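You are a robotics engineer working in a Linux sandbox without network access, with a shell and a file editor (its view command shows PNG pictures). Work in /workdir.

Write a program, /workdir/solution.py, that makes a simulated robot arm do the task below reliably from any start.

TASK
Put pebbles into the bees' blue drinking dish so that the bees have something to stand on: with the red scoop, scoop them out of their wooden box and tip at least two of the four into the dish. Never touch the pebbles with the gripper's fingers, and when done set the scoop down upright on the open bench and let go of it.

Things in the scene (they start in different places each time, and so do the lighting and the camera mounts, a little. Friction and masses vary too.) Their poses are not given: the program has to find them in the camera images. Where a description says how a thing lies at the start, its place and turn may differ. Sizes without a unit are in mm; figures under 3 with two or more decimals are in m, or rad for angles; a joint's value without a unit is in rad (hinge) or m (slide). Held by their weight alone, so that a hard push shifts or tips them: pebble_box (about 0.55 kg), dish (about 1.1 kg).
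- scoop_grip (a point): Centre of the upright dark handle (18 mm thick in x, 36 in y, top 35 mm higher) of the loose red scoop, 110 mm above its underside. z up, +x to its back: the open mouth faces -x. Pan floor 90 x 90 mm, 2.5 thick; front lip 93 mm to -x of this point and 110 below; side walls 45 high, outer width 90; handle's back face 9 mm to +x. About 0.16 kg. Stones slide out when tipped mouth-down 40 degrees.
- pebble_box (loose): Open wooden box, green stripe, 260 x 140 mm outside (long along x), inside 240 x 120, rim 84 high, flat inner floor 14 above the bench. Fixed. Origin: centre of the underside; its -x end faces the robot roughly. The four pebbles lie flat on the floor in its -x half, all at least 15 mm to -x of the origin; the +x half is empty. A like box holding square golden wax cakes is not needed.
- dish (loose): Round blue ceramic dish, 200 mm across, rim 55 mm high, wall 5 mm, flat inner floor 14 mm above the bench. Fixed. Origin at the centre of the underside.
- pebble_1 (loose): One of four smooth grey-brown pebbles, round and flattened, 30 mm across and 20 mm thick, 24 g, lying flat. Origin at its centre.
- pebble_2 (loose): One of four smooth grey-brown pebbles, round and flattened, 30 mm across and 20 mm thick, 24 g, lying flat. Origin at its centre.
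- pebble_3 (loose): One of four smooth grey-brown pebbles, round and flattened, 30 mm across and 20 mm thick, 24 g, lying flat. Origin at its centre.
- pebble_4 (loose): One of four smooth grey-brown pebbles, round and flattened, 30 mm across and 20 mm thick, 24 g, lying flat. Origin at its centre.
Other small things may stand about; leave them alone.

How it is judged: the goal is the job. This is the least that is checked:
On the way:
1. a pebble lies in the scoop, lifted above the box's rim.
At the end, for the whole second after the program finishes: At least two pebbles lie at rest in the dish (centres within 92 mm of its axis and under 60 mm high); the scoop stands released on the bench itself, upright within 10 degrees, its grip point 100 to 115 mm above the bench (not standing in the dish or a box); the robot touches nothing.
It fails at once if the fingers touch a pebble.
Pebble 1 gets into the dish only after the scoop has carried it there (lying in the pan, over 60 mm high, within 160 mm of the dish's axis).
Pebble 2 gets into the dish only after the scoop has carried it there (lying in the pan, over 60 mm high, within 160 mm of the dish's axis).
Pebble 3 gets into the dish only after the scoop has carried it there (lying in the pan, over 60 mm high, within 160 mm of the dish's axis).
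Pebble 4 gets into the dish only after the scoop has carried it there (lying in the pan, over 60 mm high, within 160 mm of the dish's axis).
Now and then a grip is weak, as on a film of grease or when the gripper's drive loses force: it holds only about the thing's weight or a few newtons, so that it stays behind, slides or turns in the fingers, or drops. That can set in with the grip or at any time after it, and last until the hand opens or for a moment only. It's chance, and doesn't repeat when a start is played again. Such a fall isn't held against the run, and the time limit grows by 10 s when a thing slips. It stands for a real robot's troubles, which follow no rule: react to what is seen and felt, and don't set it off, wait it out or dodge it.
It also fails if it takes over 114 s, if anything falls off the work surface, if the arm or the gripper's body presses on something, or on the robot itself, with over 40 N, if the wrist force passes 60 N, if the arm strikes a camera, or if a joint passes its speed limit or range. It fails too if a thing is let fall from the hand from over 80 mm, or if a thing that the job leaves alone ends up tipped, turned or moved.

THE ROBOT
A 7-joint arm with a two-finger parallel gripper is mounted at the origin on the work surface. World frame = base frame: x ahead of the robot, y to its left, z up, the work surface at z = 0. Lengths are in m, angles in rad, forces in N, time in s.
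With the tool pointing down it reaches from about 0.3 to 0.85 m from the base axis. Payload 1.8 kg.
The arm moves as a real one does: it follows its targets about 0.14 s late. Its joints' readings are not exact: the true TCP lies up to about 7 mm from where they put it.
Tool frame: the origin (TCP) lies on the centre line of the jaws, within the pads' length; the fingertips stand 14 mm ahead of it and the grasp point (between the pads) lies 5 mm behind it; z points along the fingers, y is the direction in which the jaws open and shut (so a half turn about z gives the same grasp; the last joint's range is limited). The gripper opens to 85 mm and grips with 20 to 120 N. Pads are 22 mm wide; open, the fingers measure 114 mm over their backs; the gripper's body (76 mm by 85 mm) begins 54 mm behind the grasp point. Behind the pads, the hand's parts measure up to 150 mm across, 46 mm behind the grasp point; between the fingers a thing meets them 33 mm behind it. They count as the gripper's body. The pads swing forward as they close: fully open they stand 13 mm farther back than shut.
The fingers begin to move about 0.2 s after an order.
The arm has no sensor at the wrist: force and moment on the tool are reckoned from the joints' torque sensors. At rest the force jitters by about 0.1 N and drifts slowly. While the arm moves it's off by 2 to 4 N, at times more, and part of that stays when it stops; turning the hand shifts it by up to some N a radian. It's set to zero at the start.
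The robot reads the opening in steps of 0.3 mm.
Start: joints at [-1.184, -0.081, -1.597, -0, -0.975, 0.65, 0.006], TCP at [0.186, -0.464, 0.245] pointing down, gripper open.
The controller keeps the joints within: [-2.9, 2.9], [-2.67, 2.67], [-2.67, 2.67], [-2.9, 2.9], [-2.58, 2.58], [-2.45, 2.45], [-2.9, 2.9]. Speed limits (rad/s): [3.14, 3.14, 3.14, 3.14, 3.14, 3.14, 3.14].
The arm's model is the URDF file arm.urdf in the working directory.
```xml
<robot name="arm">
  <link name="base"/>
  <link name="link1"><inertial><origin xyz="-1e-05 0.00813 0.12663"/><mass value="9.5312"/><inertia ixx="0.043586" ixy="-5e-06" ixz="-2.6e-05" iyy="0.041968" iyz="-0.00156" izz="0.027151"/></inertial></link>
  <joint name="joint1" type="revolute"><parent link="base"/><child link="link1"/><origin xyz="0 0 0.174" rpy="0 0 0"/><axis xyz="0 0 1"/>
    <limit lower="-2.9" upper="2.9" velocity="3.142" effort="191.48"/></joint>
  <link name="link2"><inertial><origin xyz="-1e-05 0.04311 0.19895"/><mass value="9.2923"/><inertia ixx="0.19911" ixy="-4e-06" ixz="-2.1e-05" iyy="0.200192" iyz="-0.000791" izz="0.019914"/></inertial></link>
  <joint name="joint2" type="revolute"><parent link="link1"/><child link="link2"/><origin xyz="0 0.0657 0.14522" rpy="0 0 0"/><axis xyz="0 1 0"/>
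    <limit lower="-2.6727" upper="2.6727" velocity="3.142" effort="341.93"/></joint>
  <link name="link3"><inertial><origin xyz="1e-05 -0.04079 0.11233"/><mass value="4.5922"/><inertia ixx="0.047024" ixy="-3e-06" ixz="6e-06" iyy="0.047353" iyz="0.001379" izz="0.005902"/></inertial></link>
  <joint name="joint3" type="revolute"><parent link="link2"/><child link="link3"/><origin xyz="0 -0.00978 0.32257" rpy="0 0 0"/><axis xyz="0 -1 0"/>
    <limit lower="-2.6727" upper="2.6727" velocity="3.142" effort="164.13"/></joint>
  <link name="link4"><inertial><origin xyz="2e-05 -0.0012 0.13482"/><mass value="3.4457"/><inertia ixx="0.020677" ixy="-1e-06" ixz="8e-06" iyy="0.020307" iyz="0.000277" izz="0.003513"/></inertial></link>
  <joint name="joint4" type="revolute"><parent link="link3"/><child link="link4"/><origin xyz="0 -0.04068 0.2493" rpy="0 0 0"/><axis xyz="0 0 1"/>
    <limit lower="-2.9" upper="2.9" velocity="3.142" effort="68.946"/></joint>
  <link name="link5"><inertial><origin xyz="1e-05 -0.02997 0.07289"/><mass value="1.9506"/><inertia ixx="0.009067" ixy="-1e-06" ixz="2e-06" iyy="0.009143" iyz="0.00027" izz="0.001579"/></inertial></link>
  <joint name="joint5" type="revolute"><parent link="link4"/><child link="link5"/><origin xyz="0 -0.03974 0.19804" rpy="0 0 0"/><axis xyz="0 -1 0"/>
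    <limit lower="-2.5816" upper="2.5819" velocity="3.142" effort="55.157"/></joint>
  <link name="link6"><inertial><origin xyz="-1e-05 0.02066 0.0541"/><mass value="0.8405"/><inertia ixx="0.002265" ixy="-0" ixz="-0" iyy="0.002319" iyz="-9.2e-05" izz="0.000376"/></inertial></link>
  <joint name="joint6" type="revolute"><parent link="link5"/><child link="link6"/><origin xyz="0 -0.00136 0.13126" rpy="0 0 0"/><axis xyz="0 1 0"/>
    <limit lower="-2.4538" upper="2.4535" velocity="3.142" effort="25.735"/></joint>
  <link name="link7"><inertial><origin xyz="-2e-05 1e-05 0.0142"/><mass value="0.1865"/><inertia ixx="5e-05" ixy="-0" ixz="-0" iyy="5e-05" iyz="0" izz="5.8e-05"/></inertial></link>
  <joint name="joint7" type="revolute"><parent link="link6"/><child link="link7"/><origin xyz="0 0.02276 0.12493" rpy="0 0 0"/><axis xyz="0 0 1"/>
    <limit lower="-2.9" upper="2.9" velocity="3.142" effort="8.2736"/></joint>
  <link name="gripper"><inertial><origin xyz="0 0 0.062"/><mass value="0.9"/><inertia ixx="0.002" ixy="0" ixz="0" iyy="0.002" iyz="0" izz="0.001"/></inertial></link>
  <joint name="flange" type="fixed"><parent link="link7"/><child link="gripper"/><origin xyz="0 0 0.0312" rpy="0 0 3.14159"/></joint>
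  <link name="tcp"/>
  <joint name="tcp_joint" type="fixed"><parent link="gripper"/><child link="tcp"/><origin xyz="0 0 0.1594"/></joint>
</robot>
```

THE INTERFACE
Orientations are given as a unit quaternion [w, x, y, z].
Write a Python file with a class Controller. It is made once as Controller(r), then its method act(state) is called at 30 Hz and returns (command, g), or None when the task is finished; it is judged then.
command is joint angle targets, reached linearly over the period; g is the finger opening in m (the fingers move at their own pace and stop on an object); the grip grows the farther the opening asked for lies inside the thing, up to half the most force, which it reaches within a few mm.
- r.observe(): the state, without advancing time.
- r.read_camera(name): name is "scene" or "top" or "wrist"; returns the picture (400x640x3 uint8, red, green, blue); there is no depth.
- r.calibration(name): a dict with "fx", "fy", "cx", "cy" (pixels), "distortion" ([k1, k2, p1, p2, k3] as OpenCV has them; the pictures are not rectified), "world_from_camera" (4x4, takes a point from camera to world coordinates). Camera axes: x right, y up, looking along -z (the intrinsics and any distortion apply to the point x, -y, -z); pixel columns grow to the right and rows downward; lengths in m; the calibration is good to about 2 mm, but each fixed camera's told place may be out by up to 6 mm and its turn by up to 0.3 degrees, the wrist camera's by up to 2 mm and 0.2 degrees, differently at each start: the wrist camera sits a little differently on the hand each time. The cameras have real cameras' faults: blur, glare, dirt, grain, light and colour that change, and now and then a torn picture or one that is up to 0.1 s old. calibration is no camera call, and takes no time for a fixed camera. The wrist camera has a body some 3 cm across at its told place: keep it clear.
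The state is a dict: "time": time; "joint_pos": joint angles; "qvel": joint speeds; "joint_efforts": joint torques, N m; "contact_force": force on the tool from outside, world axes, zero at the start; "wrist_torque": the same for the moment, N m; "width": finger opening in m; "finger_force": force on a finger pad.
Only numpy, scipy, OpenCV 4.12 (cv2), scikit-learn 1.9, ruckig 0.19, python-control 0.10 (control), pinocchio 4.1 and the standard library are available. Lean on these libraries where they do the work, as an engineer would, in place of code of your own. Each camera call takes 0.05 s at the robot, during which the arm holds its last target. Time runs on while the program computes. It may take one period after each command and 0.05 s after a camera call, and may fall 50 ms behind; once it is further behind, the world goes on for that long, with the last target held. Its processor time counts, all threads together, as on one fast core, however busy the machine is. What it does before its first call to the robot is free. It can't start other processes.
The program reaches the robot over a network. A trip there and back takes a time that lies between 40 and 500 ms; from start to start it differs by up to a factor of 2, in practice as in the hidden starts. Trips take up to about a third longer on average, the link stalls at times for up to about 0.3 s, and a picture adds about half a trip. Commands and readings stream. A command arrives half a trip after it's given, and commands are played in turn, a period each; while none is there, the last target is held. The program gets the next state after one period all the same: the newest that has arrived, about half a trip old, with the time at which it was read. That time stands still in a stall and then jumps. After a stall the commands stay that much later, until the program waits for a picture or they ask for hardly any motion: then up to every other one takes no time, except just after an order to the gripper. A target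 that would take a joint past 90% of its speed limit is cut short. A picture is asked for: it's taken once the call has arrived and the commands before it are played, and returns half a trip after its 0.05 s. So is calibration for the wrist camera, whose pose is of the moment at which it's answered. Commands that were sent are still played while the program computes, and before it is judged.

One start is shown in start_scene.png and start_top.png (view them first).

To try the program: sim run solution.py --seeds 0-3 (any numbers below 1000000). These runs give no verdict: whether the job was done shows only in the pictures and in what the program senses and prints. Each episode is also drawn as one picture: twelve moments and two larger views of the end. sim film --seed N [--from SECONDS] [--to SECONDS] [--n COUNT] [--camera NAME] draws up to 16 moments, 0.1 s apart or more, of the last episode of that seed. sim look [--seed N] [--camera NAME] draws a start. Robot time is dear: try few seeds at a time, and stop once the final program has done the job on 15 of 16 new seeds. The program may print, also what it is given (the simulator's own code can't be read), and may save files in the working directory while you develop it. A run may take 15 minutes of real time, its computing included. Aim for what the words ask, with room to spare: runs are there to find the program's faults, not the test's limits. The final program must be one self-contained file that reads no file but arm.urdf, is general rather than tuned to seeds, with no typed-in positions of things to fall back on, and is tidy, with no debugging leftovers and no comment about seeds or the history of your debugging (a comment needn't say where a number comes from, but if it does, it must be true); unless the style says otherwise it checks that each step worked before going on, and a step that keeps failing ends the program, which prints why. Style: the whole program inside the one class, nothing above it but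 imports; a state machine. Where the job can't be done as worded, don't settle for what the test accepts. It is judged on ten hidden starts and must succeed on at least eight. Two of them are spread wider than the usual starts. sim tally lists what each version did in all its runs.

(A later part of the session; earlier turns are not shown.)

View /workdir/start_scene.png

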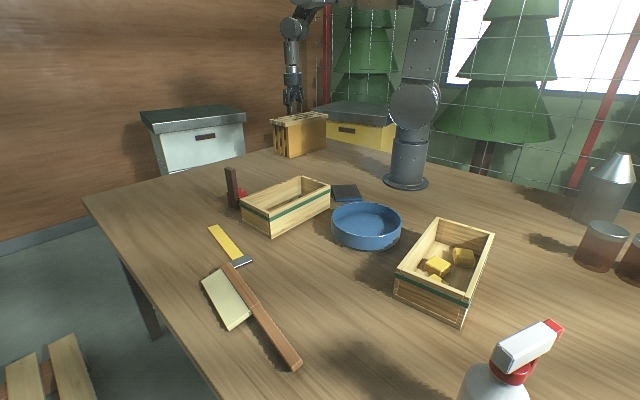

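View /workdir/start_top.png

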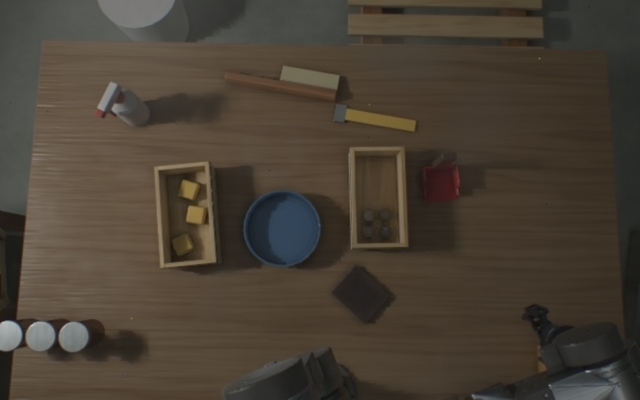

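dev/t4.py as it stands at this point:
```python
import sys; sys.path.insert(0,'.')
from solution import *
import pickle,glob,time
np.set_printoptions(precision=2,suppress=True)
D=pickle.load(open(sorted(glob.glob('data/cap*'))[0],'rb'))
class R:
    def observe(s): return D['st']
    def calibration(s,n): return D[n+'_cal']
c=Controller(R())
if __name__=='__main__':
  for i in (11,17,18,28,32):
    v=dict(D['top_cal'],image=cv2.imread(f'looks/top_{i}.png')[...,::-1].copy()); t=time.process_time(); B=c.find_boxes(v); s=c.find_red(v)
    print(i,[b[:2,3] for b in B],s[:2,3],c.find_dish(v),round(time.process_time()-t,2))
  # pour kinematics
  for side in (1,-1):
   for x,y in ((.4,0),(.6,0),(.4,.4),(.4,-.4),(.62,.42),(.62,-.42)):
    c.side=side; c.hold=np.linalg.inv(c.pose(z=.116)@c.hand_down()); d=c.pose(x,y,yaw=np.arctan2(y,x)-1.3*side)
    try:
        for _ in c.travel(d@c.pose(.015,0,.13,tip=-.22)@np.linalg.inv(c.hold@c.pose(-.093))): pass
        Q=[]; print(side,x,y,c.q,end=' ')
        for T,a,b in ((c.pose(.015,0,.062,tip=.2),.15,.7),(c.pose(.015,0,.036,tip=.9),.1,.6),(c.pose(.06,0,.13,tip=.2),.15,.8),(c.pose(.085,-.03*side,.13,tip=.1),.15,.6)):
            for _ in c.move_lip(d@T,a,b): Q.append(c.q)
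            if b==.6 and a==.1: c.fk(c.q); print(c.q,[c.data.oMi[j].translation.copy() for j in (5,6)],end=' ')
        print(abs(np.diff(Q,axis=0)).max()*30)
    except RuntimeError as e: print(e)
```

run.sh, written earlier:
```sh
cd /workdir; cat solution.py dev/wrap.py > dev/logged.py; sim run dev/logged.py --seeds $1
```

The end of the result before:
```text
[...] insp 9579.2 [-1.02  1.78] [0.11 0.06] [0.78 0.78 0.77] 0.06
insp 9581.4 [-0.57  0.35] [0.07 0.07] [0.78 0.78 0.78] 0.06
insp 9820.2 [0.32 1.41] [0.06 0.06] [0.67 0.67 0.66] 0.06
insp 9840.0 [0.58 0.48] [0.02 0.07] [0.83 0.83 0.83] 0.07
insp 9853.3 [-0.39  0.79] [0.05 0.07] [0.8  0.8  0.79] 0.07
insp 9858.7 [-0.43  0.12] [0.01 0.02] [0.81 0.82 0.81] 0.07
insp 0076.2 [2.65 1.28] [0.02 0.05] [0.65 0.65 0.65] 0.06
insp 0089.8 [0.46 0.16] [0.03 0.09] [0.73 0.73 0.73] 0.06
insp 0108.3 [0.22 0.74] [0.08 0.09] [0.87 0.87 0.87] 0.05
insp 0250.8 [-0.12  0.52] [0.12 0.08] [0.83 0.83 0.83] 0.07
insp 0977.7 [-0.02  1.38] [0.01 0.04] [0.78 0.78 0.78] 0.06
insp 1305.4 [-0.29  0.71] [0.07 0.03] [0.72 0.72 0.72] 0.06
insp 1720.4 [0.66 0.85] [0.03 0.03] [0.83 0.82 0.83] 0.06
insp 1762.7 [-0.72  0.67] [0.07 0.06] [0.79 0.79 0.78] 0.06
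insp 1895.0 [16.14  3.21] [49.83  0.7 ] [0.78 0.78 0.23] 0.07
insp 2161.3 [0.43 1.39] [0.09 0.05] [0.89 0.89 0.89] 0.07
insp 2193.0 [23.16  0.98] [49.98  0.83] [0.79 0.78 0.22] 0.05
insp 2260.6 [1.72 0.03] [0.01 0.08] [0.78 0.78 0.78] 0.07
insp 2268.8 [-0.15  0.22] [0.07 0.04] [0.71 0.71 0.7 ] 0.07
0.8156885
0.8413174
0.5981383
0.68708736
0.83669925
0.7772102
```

```bash
cd /workdir; cat > dev/t12.py <<'E'
import sys; sys.path.insert(0,'.'); sys.path.insert(0,'dev')
from t4 import *
rng=np.random.default_rng(0); good=[];bad=[]
for f in sorted(glob.glob('data/r_*.pkl')):
    D=pickle.load(open(f,'rb')); k,(v,st,hold,o)=[x for x in D['pics'].items() if x[0].startswith('locate')][0]; T=[x[3]['scoop'] for k,x in D['pics'].items() if 'grasp' in k][0]
    for i in range(8):
        G=T@c.pose(-.045)@c.pose(*rng.uniform(-.018,.018,2),0,rng.uniform(-.7,.7))@c.pose(.045); R,q=c.fit_scoop(v,G,(.03,.03,0,0,0,.8),c.PAN_CENTRE); E=np.linalg.inv(T)@R
        e=(np.linalg.norm(E[:2,3])*1e3,np.degrees(abs(c.heading(E))),q); (good if e[0]<2.5 and e[1]<2.5 else bad).append(e)
print(len(good),np.min(good,0),np.max(good,0)); print(np.array(bad))
E
python dev/t12.py; mk(){ cat solution.py dev/wrap.py - > dev/t_$1.py; }
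mk slow <<'E'
_B=Controller
class Controller(_B):
    def move_lip(s,T,speed,turn=.6,push=.6):
        if push==1.5 and s.sweeps==1 and not s.poured: speed=.035
        yield from super().move_lip(T,speed,turn,push)
E
(sim run dev/t_slow.py --seeds 0-0 > o_c.txt & bash dev/run.sh 102-102 > o_a.txt & wait); cat o_a.txt o_c.txt
```

```text
199 [0.  0.  1.4] [0.74 0.89 1.84]
[[39.43 72.67  0.49]]
seed 102: ran (62.54 s, 1.38 s of it while the program computed)
  peaks (forces smoothed over 0.04 s; joint_speed as a share of its limit): {'wrist_N': 14.5, 'joint_speed': 0.35}
  printed:
     27.3 s sweep: 1 pebbles in the pan
     41.0 s sweep: 3 pebbles in the pan
     50.5 s pour: 3 pebbles in the dish, 0 in the pan
     61.0 s verify: done: 3 pebbles in the dish, the scoop stands on the bench
    LOG data/r_1799223199.1.pkl
seed 102 drawn, picture: /workdir/pics/film_41_102.png
1 run
seed 0: ran (63.53 s, 1.58 s of it while the program computed)
  peaks (forces smoothed over 0.04 s; joint_speed as a share of its limit): {'wrist_N': 13.32, 'joint_speed': 0.37}
  printed:
     28.4 s sweep: 1 pebbles in the pan
     42.1 s sweep: 4 pebbles in the pan
     52.5 s pour: 4 pebbles in the dish, 0 in the pan
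     62.0 s verify: done: 4 pebbles in the dish, the scoop stands on the bench
    LOG data/r_1799223214.2.pkl
seed 0 drawn, picture: /workdir/pics/film_42_0.png
1 run
```

```bash
cd /workdir; awk 'length>120{print FNR": "length}' solution.py; sim run solution.py --seeds 200-207 > f2.txt; grep -v "printed\|drawn" f2.txt | sed 's/peaks (.*limit)//' | cut -c1-130
```

```bash
cd /workdir; sim run solution.py --seeds 208-215 > f3.txt; grep -v "printed\|drawn" f3.txt | sed 's/peaks (.*limit)//' | cut -c1-130
```

```text
seed 200: ran (46.74 s, 1.19 s of it while the program computed)
  : {'wrist_N': 14.47, 'joint_speed': 0.35}
     25.1 s sweep: 3 pebbles in the pan
     36.0 s pour: 3 pebbles in the dish, 0 in the pan
     45.3 s verify: done: 3 pebbles in the dish, the scoop stands on the bench
seed 201: ran (47.28 s, 1.24 s of it while the program computed)
  : {'wrist_N': 15.59, 'joint_speed': 0.32}
     24.8 s sweep: 4 pebbles in the pan
     34.9 s pour: 4 pebbles in the dish, 0 in the pan
     45.8 s verify: done: 4 pebbles in the dish, the scoop stands on the bench
seed 202: ran (43.94 s, 1.37 s of it while the program computed)
  : {'wrist_N': 15.1, 'joint_speed': 0.34}
     23.7 s sweep: 4 pebbles in the pan
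     33.4 s pour: 4 pebbles in the dish, 0 in the pan
     42.5 s verify: done: 4 pebbles in the dish, the scoop stands on the bench
seed 203: ran (45.78 s, 1.37 s of it while the program computed)
  : {'wrist_N': 15.21, 'joint_speed': 0.56}
     25.6 s sweep: 4 pebbles in the pan
     34.7 s pour: 4 pebbles in the dish, 0 in the pan
     44.3 s verify: done: 4 pebbles in the dish, the scoop stands on the bench
seed 204: ran (59.88 s, 1.75 s of it while the program computed)
  : {'wrist_N': 15.68, 'joint_speed': 0.34}
     39.8 s sweep: 4 pebbles in the pan
     49.0 s pour: 4 pebbles in the dish, 0 in the pan
     58.5 s verify: done: 4 pebbles in the dish, the scoop stands on the bench
seed 205: ran (42.83 s, 1.26 s of it while the program computed)
  : {'wrist_N': 14.74, 'joint_speed': 0.59}
     23.7 s sweep: 4 pebbles in the pan
     32.5 s pour: 4 pebbles in the dish, 0 in the pan
     41.4 s verify: done: 4 pebbles in the dish, the scoop stands on the bench
seed 206: ran (43.07 s, 1.3 s of it while the program computed)
  : {'wrist_N': 15.18, 'joint_speed': 0.36}
     23.1 s sweep: 4 pebbles in the pan
     32.2 s pour: 4 pebbles in the dish, 0 in the pan
     41.6 s verify: done: 4 pebbles in the dish, the scoop stands on the bench
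seed 207: ran (43.82 s, 1.27 s of it while the program computed)
  : {'wrist_N': 14.64, 'joint_speed': 0.35}
     23.8 s sweep: 4 pebbles in the pan
     32.5 s pour: 4 pebbles in the dish, 0 in the pan
     42.3 s verify: done: 4 pebbles in the dish, the scoop stands on the bench
8 run
```

```text
seed 208: ran (41.66 s, 1.22 s of it while the program computed)
  : {'wrist_N': 15.62, 'joint_speed': 0.63}
     22.4 s sweep: 4 pebbles in the pan
     31.3 s pour: 4 pebbles in the dish, 0 in the pan
     40.2 s verify: done: 4 pebbles in the dish, the scoop stands on the bench
seed 209: ran (45.2 s, 1.39 s of it while the program computed)
  : {'wrist_N': 15.05, 'joint_speed': 0.34}
     24.9 s sweep: 4 pebbles in the pan
     33.7 s pour: 4 pebbles in the dish, 0 in the pan
     43.8 s verify: done: 4 pebbles in the dish, the scoop stands on the bench
seed 210: ran (59.76 s, 1.41 s of it while the program computed)
  : {'wrist_N': 14.83, 'joint_speed': 0.63}
     18.9 s regrip: no support felt under the scoop
     40.1 s sweep: 4 pebbles in the pan
     49.2 s pour: 4 pebbles in the dish, 0 in the pan
     58.3 s verify: done: 4 pebbles in the dish, the scoop stands on the bench
seed 211: ran (56.58 s, 1.77 s of it while the program computed)
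  : {'wrist_N': 14.07, 'joint_speed': 0.35}
     24.1 s sweep: 1 pebbles in the pan
     36.9 s sweep: 3 pebbles in the pan
     45.5 s pour: 3 pebbles in the dish, 0 in the pan
     55.1 s verify: done: 3 pebbles in the dish, the scoop stands on the bench
seed 212: ran (76.83 s, 7.93 s of it while the program computed)
  : {'wrist_N': 14.72, 'joint_speed': 0.63}
     11.7 s enter_box: the scoop has left the fingers
     20.2 s search: found the scoop, leaning 0 degrees
     44.9 s sweep: 1 pebbles in the pan
     57.0 s sweep: 3 pebbles in the pan
     66.3 s pour: 3 pebbles in the dish, 0 in the pan
     75.4 s verify: done: 3 pebbles in the dish, the scoop stands on the bench
seed 213: ran (43.21 s, 1.29 s of it while the program computed)
  : {'wrist_N': 15.61, 'joint_speed': 0.33}
     22.8 s sweep: 3 pebbles in the pan
     32.2 s pour: 4 pebbles in the dish, 0 in the pan
     41.8 s verify: done: 4 pebbles in the dish, the scoop stands on the bench
seed 214: ran (44.03 s, 1.23 s of it while the program computed)
  : {'wrist_N': 15.34, 'joint_speed': 0.63}
     23.5 s sweep: 4 pebbles in the pan
     32.5 s pour: 4 pebbles in the dish, 0 in the pan
     42.6 s verify: done: 4 pebbles in the dish, the scoop stands on the bench
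seed 215: ran (52.25 s, 1.22 s of it while the program computed)
  : {'wrist_N': 11.69, 'joint_speed': 0.63}
     10.6 s grasp: poor grip: 18 mm wide, 11 N
     32.2 s sweep: 4 pebbles in the pan
     41.8 s pour: 4 pebbles in the dish, 0 in the pan
     50.8 s verify: done: 4 pebbles in the dish, the scoop stands on the bench
8 run
```

```bash
cd /workdir; python - <<'E'
import cv2,glob,numpy as np
for n,rg in (('m.png',range(200,208)),('m2.png',range(208,216))):
    t=[]
    for s in rg:
        im=cv2.imread(sorted(glob.glob(f'pics/film_*_{s}.png'))[-1])
        a=np.hstack([np.vstack([im[:225,:300],im[450:675,900:]]),im[675:,600:]]); cv2.putText(a,str(s),(310,45),0,1,(0,255,255),2); t.append(a)
    cv2.imwrite(n,np.vstack([np.hstack(t[i:i+2]) for i in range(0,8,2)]))
E
sim film --seed 204 --from 10 --to 32 --n 16 --camera wrist; sim tally solution.py
```

View /workdir/m.png

View /workdir/m2.png

View /workdir/pics/part_4_204.png

```text
picture: /workdir/pics/part_4_204.png
versions 1-6: 24 runs
version 7, dev/injected_2.py: 1 runs, on seeds 2; peak wrist force 15 N, highest fall 30 mm, largest shift of a thing to be left alone 5 mm
version 8, dev/injected_3.py: 1 runs, on seeds 3; peak wrist force 16 N, highest fall 50 mm, largest shift of a thing to be left alone 9 mm
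version 9, dev/injected_4.py: 1 runs, on seeds 4; peak wrist force 15 N, highest fall 57 mm, largest shift of a thing to be left alone 8 mm
version 10, dev/injected_1.py: 1 runs, on seeds 1; peak wrist force 14 N, highest fall 24 mm, largest shift of a thing to be left alone 17 mm
version 11, dev/t_side.py: 1 runs, on seeds 16; peak wrist force 15 N, highest fall 21 mm, largest shift of a thing to be left alone 8 mm
version 12, dev/t_slow.py: 1 runs, on seeds 1; peak wrist force 12 N, highest fall 22 mm, largest shift of a thing to be left alone 30 mm
version 13, dev/t_weak.py: 1 runs, on seeds 17; peak wrist force 14 N, highest fall 26 mm, largest shift of a thing to be left alone 9 mm
version 14, dev/injected_19.py: 1 runs, on seeds 19; peak wrist force 57 N, highest fall 50 mm, largest shift of a thing to be left alone 8 mm
version 15, solution.py: 8 runs, on seeds 100-107; peak wrist force 61 N, highest fall 28 mm, largest shift of a thing to be left alone 22 mm
version 16, dev/logged.py: 1 runs, on seeds 102; peak wrist force 14 N, highest fall 22 mm, largest shift of a thing to be left alone 31 mm
version 17, dev/t_slow.py: 1 runs, on seeds 0; peak wrist force 13 N, highest fall 24 mm, largest shift of a thing to be left alone 44 mm
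version 18, solution.py as it stands: 16 runs, on seeds 200-215; peak wrist force 16 N, highest fall 44 mm, largest shift of a thing to be left alone 34 mm
```

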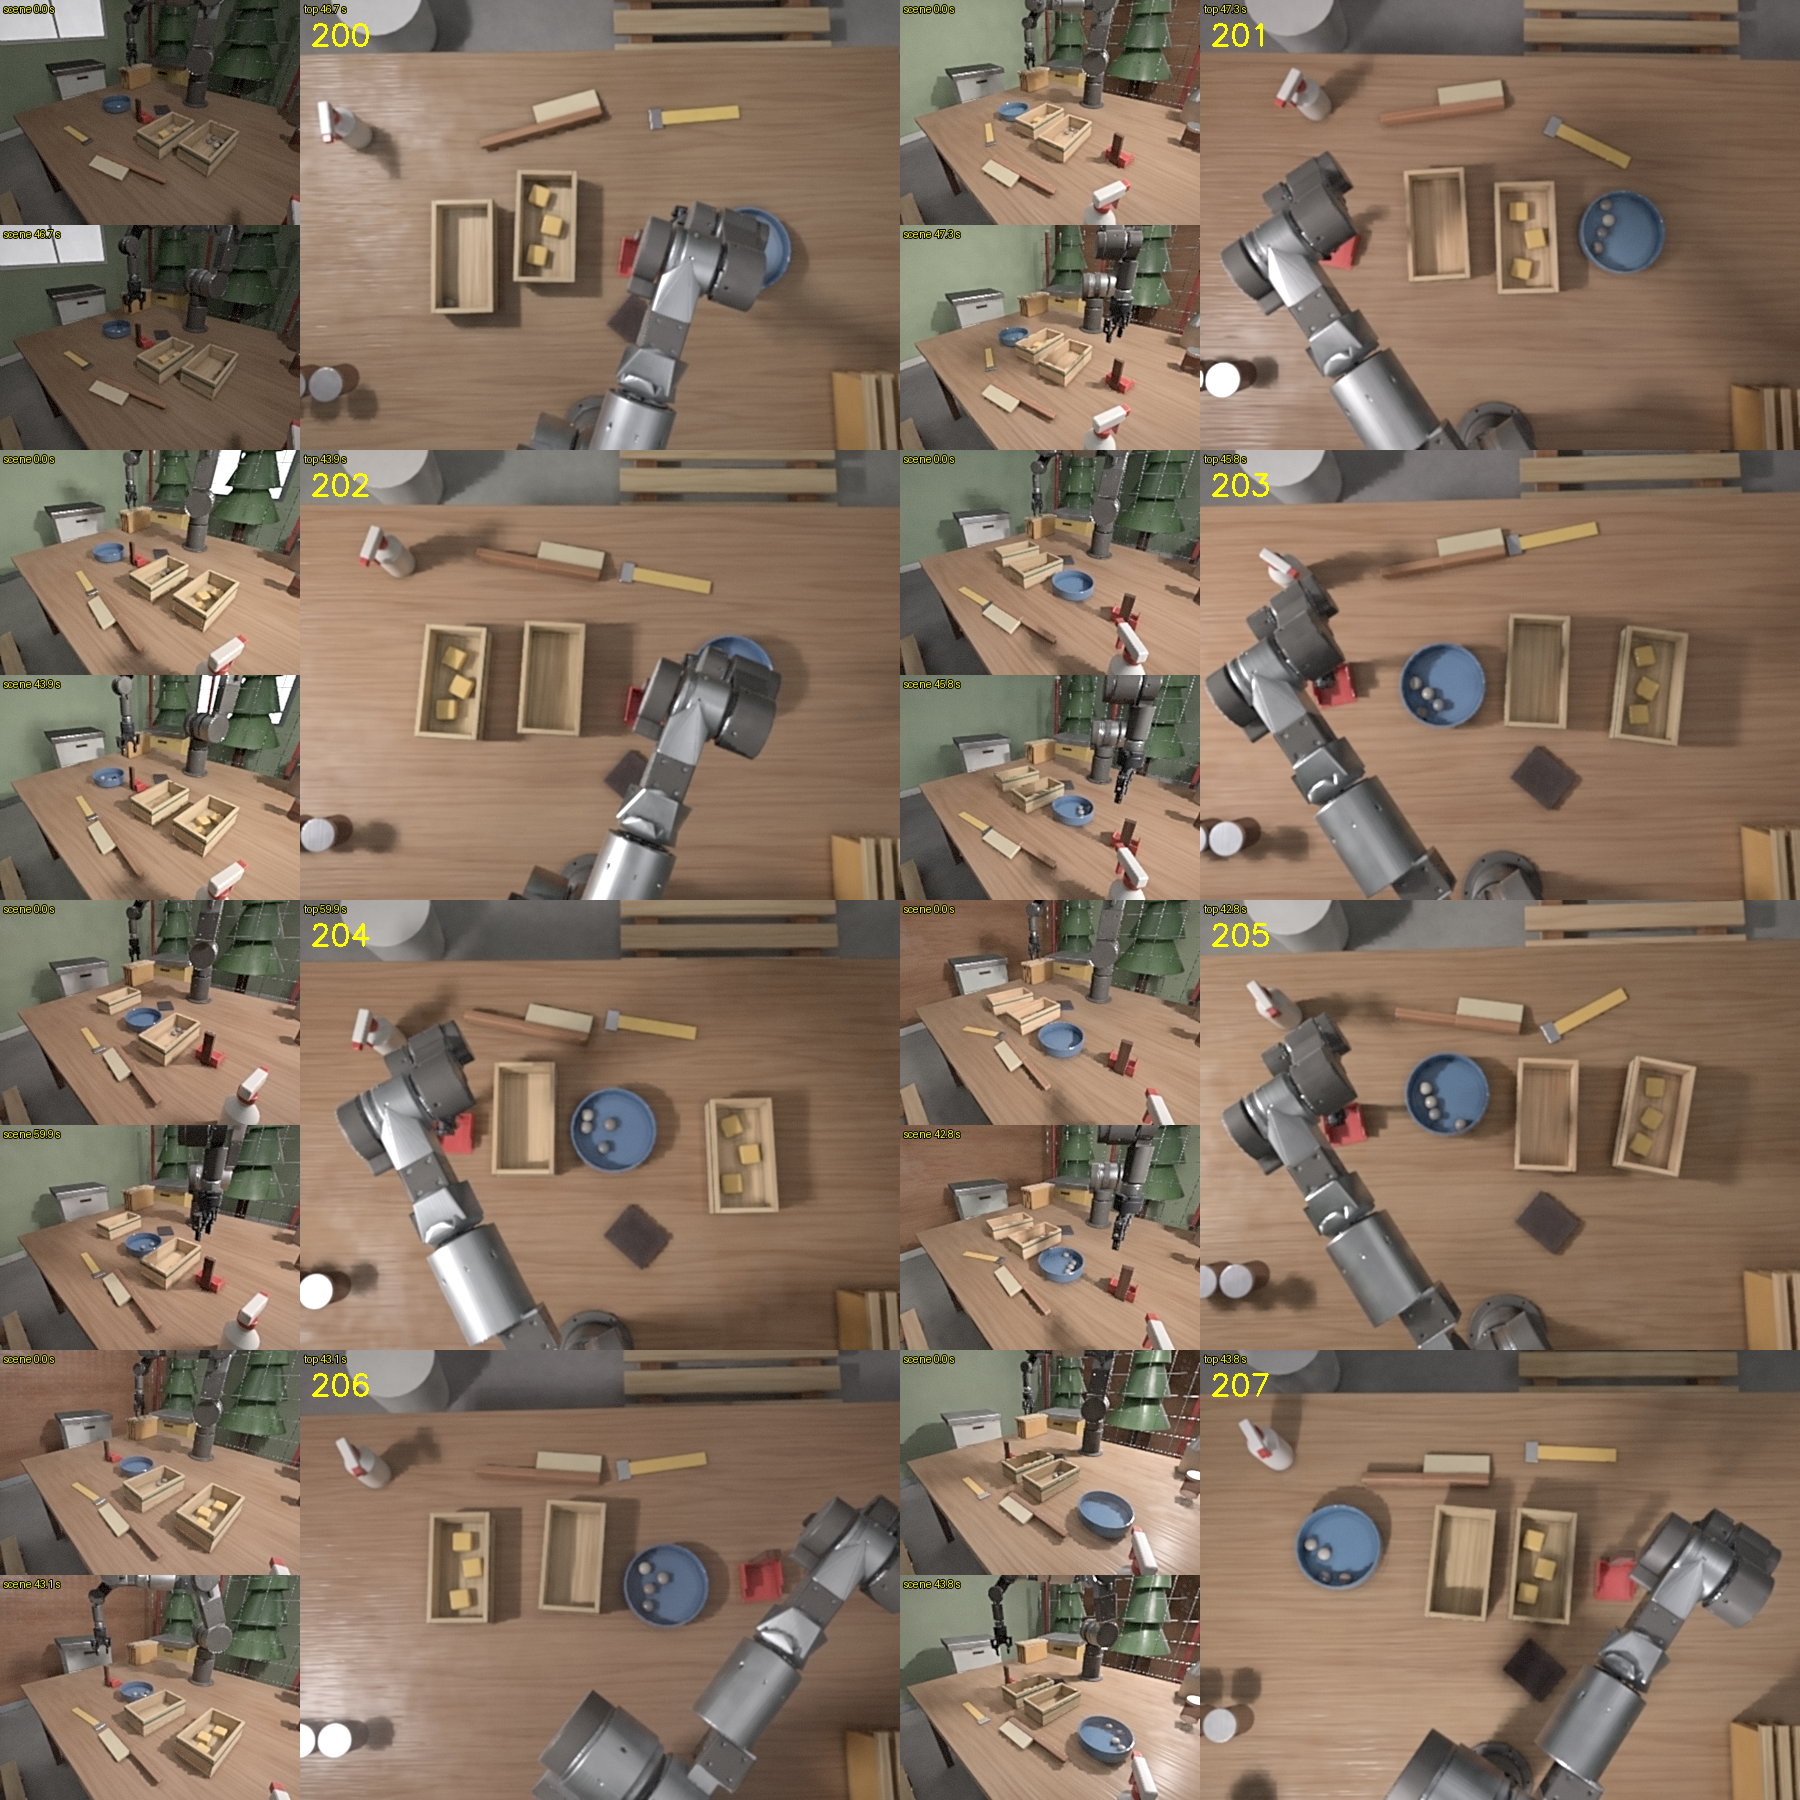

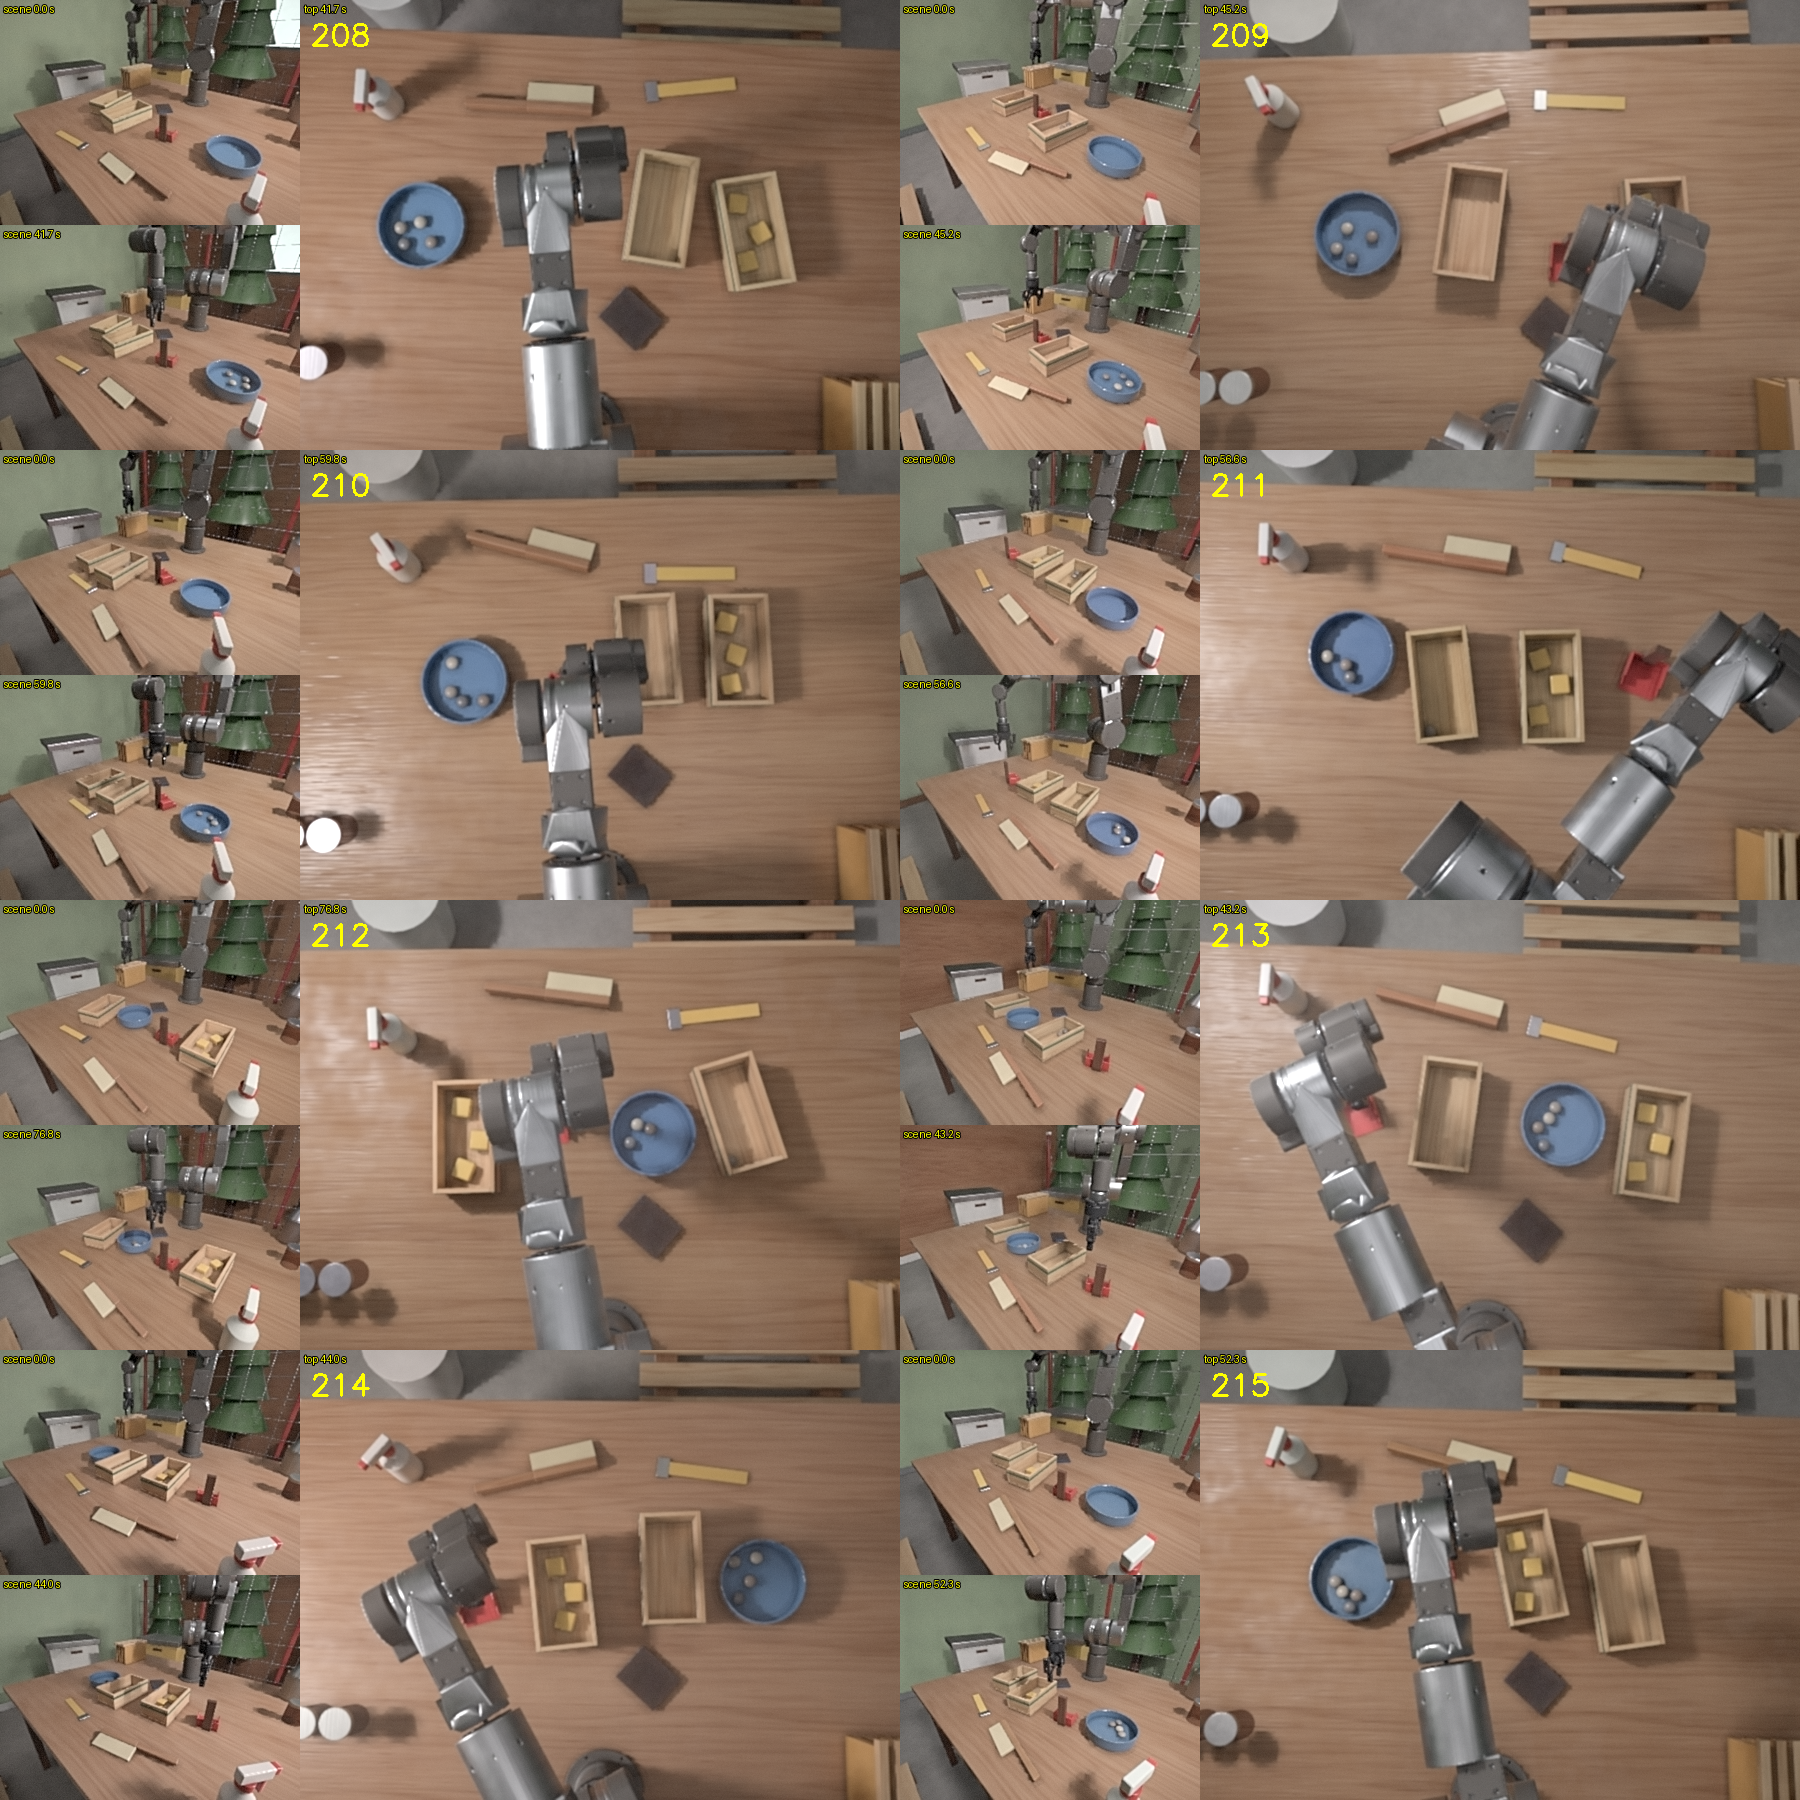

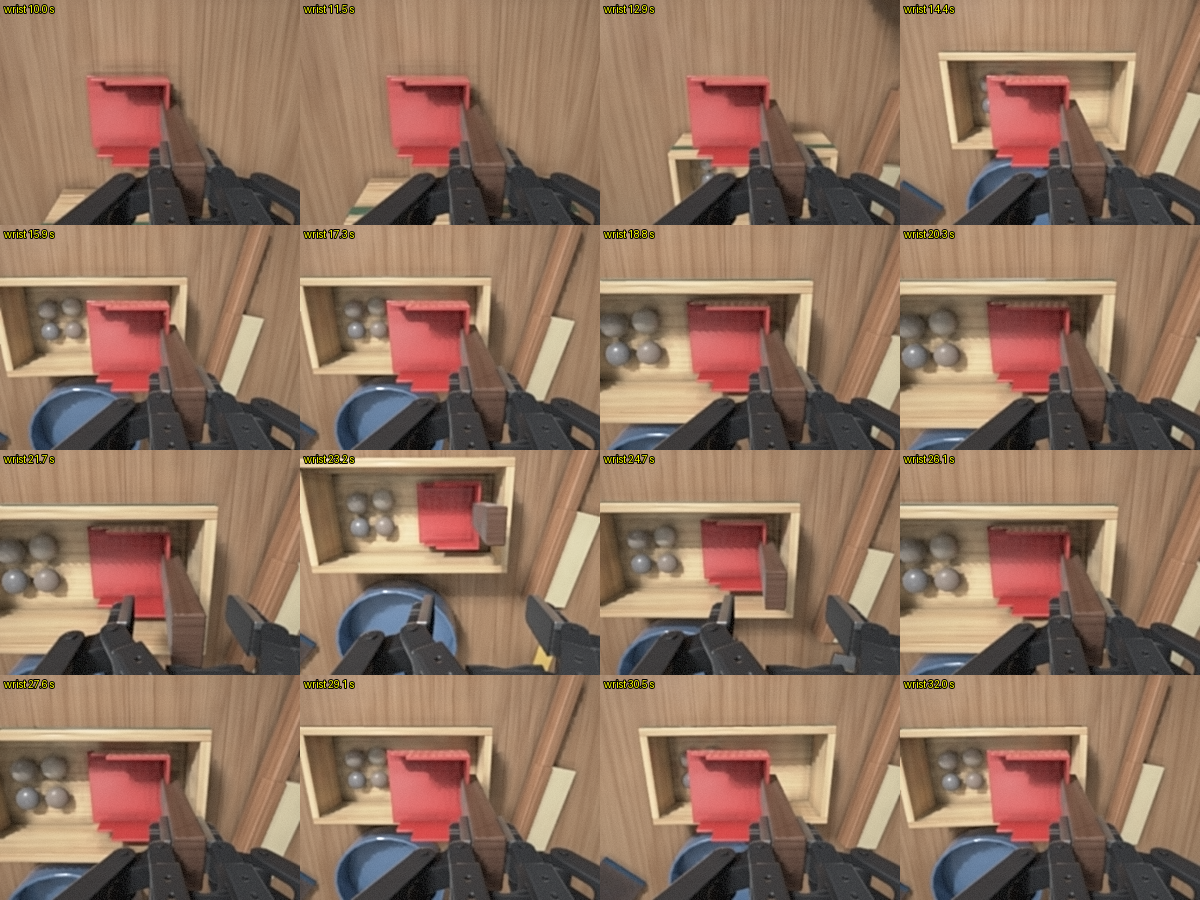

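```bash
cd /workdir; sim tally | head -8; cat > dev/t13.py <<'E'
import sys; sys.path.insert(0,'.'); sys.path.insert(0,'dev')
from t4 import *
import matplotlib; matplotlib.use('Agg'); import matplotlib.pyplot as plt
fs=sys.argv[1:]; fig,ax=plt.subplots(3,len(fs),figsize=(5*len(fs),11),squeeze=False)
for a,f in zip(ax.T,fs):
    D=pickle.load(open(f,'rb')); lg=[l for l in D['log'] if l[3]=='sweep'][:150]; t=[l[0]['time'] for l in lg]
    k,(v,st,hold,o)=[(k,x) for k,x in D['pics'].items() if k.startswith('sweep')][0]; c.hold=hold; Bi=np.linalg.inv(D['box'])
    R=np.array([(Bi@c.lip(l[0]['joint_pos']))[:3,3] for l in lg])*1e3; C=np.array([(Bi@c.lip(l[1]))[:3,3] for l in lg])*1e3
    a[0].plot(t,R[:,0],'.-',t,C[:,0]); a[0].set_ylim(-130,-60); a[1].plot(t,R[:,1],t,R[:,2]-14); a[1].set_ylim(-6,8); F=np.array([Bi[:3,:3]@l[0]['contact_force'] for l in lg]); a[2].plot(t,F-F[-1])
for a in ax.flat: a.grid()
plt.tight_layout(); plt.savefig('m2.png',dpi=90)
E
python dev/t13.py data/r_1799219547.3.pkl data/r_1799219820.2.pkl data/r_1799219562.4.pkl data/r_1799220108.3.pkl
```

View /workdir/m2.png

```text
versions 1-6: 24 runs
version 7, dev/injected_2.py: 1 runs, on seeds 2; peak wrist force 15 N, highest fall 30 mm, largest shift of a thing to be left alone 5 mm
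version 8, dev/injected_3.py: 1 runs, on seeds 3; peak wrist force 16 N, highest fall 50 mm, largest shift of a thing to be left alone 9 mm
version 9, dev/injected_4.py: 1 runs, on seeds 4; peak wrist force 15 N, highest fall 57 mm, largest shift of a thing to be left alone 8 mm
version 10, dev/injected_1.py: 1 runs, on seeds 1; peak wrist force 14 N, highest fall 24 mm, largest shift of a thing to be left alone 17 mm
version 11, dev/t_side.py: 1 runs, on seeds 16; peak wrist force 15 N, highest fall 21 mm, largest shift of a thing to be left alone 8 mm
version 12, dev/t_slow.py: 1 runs, on seeds 1; peak wrist force 12 N, highest fall 22 mm, largest shift of a thing to be left alone 30 mm
version 13, dev/t_weak.py: 1 runs, on seeds 17; peak wrist force 14 N, highest fall 26 mm, largest shift of a thing to be left alone 9 mm
```

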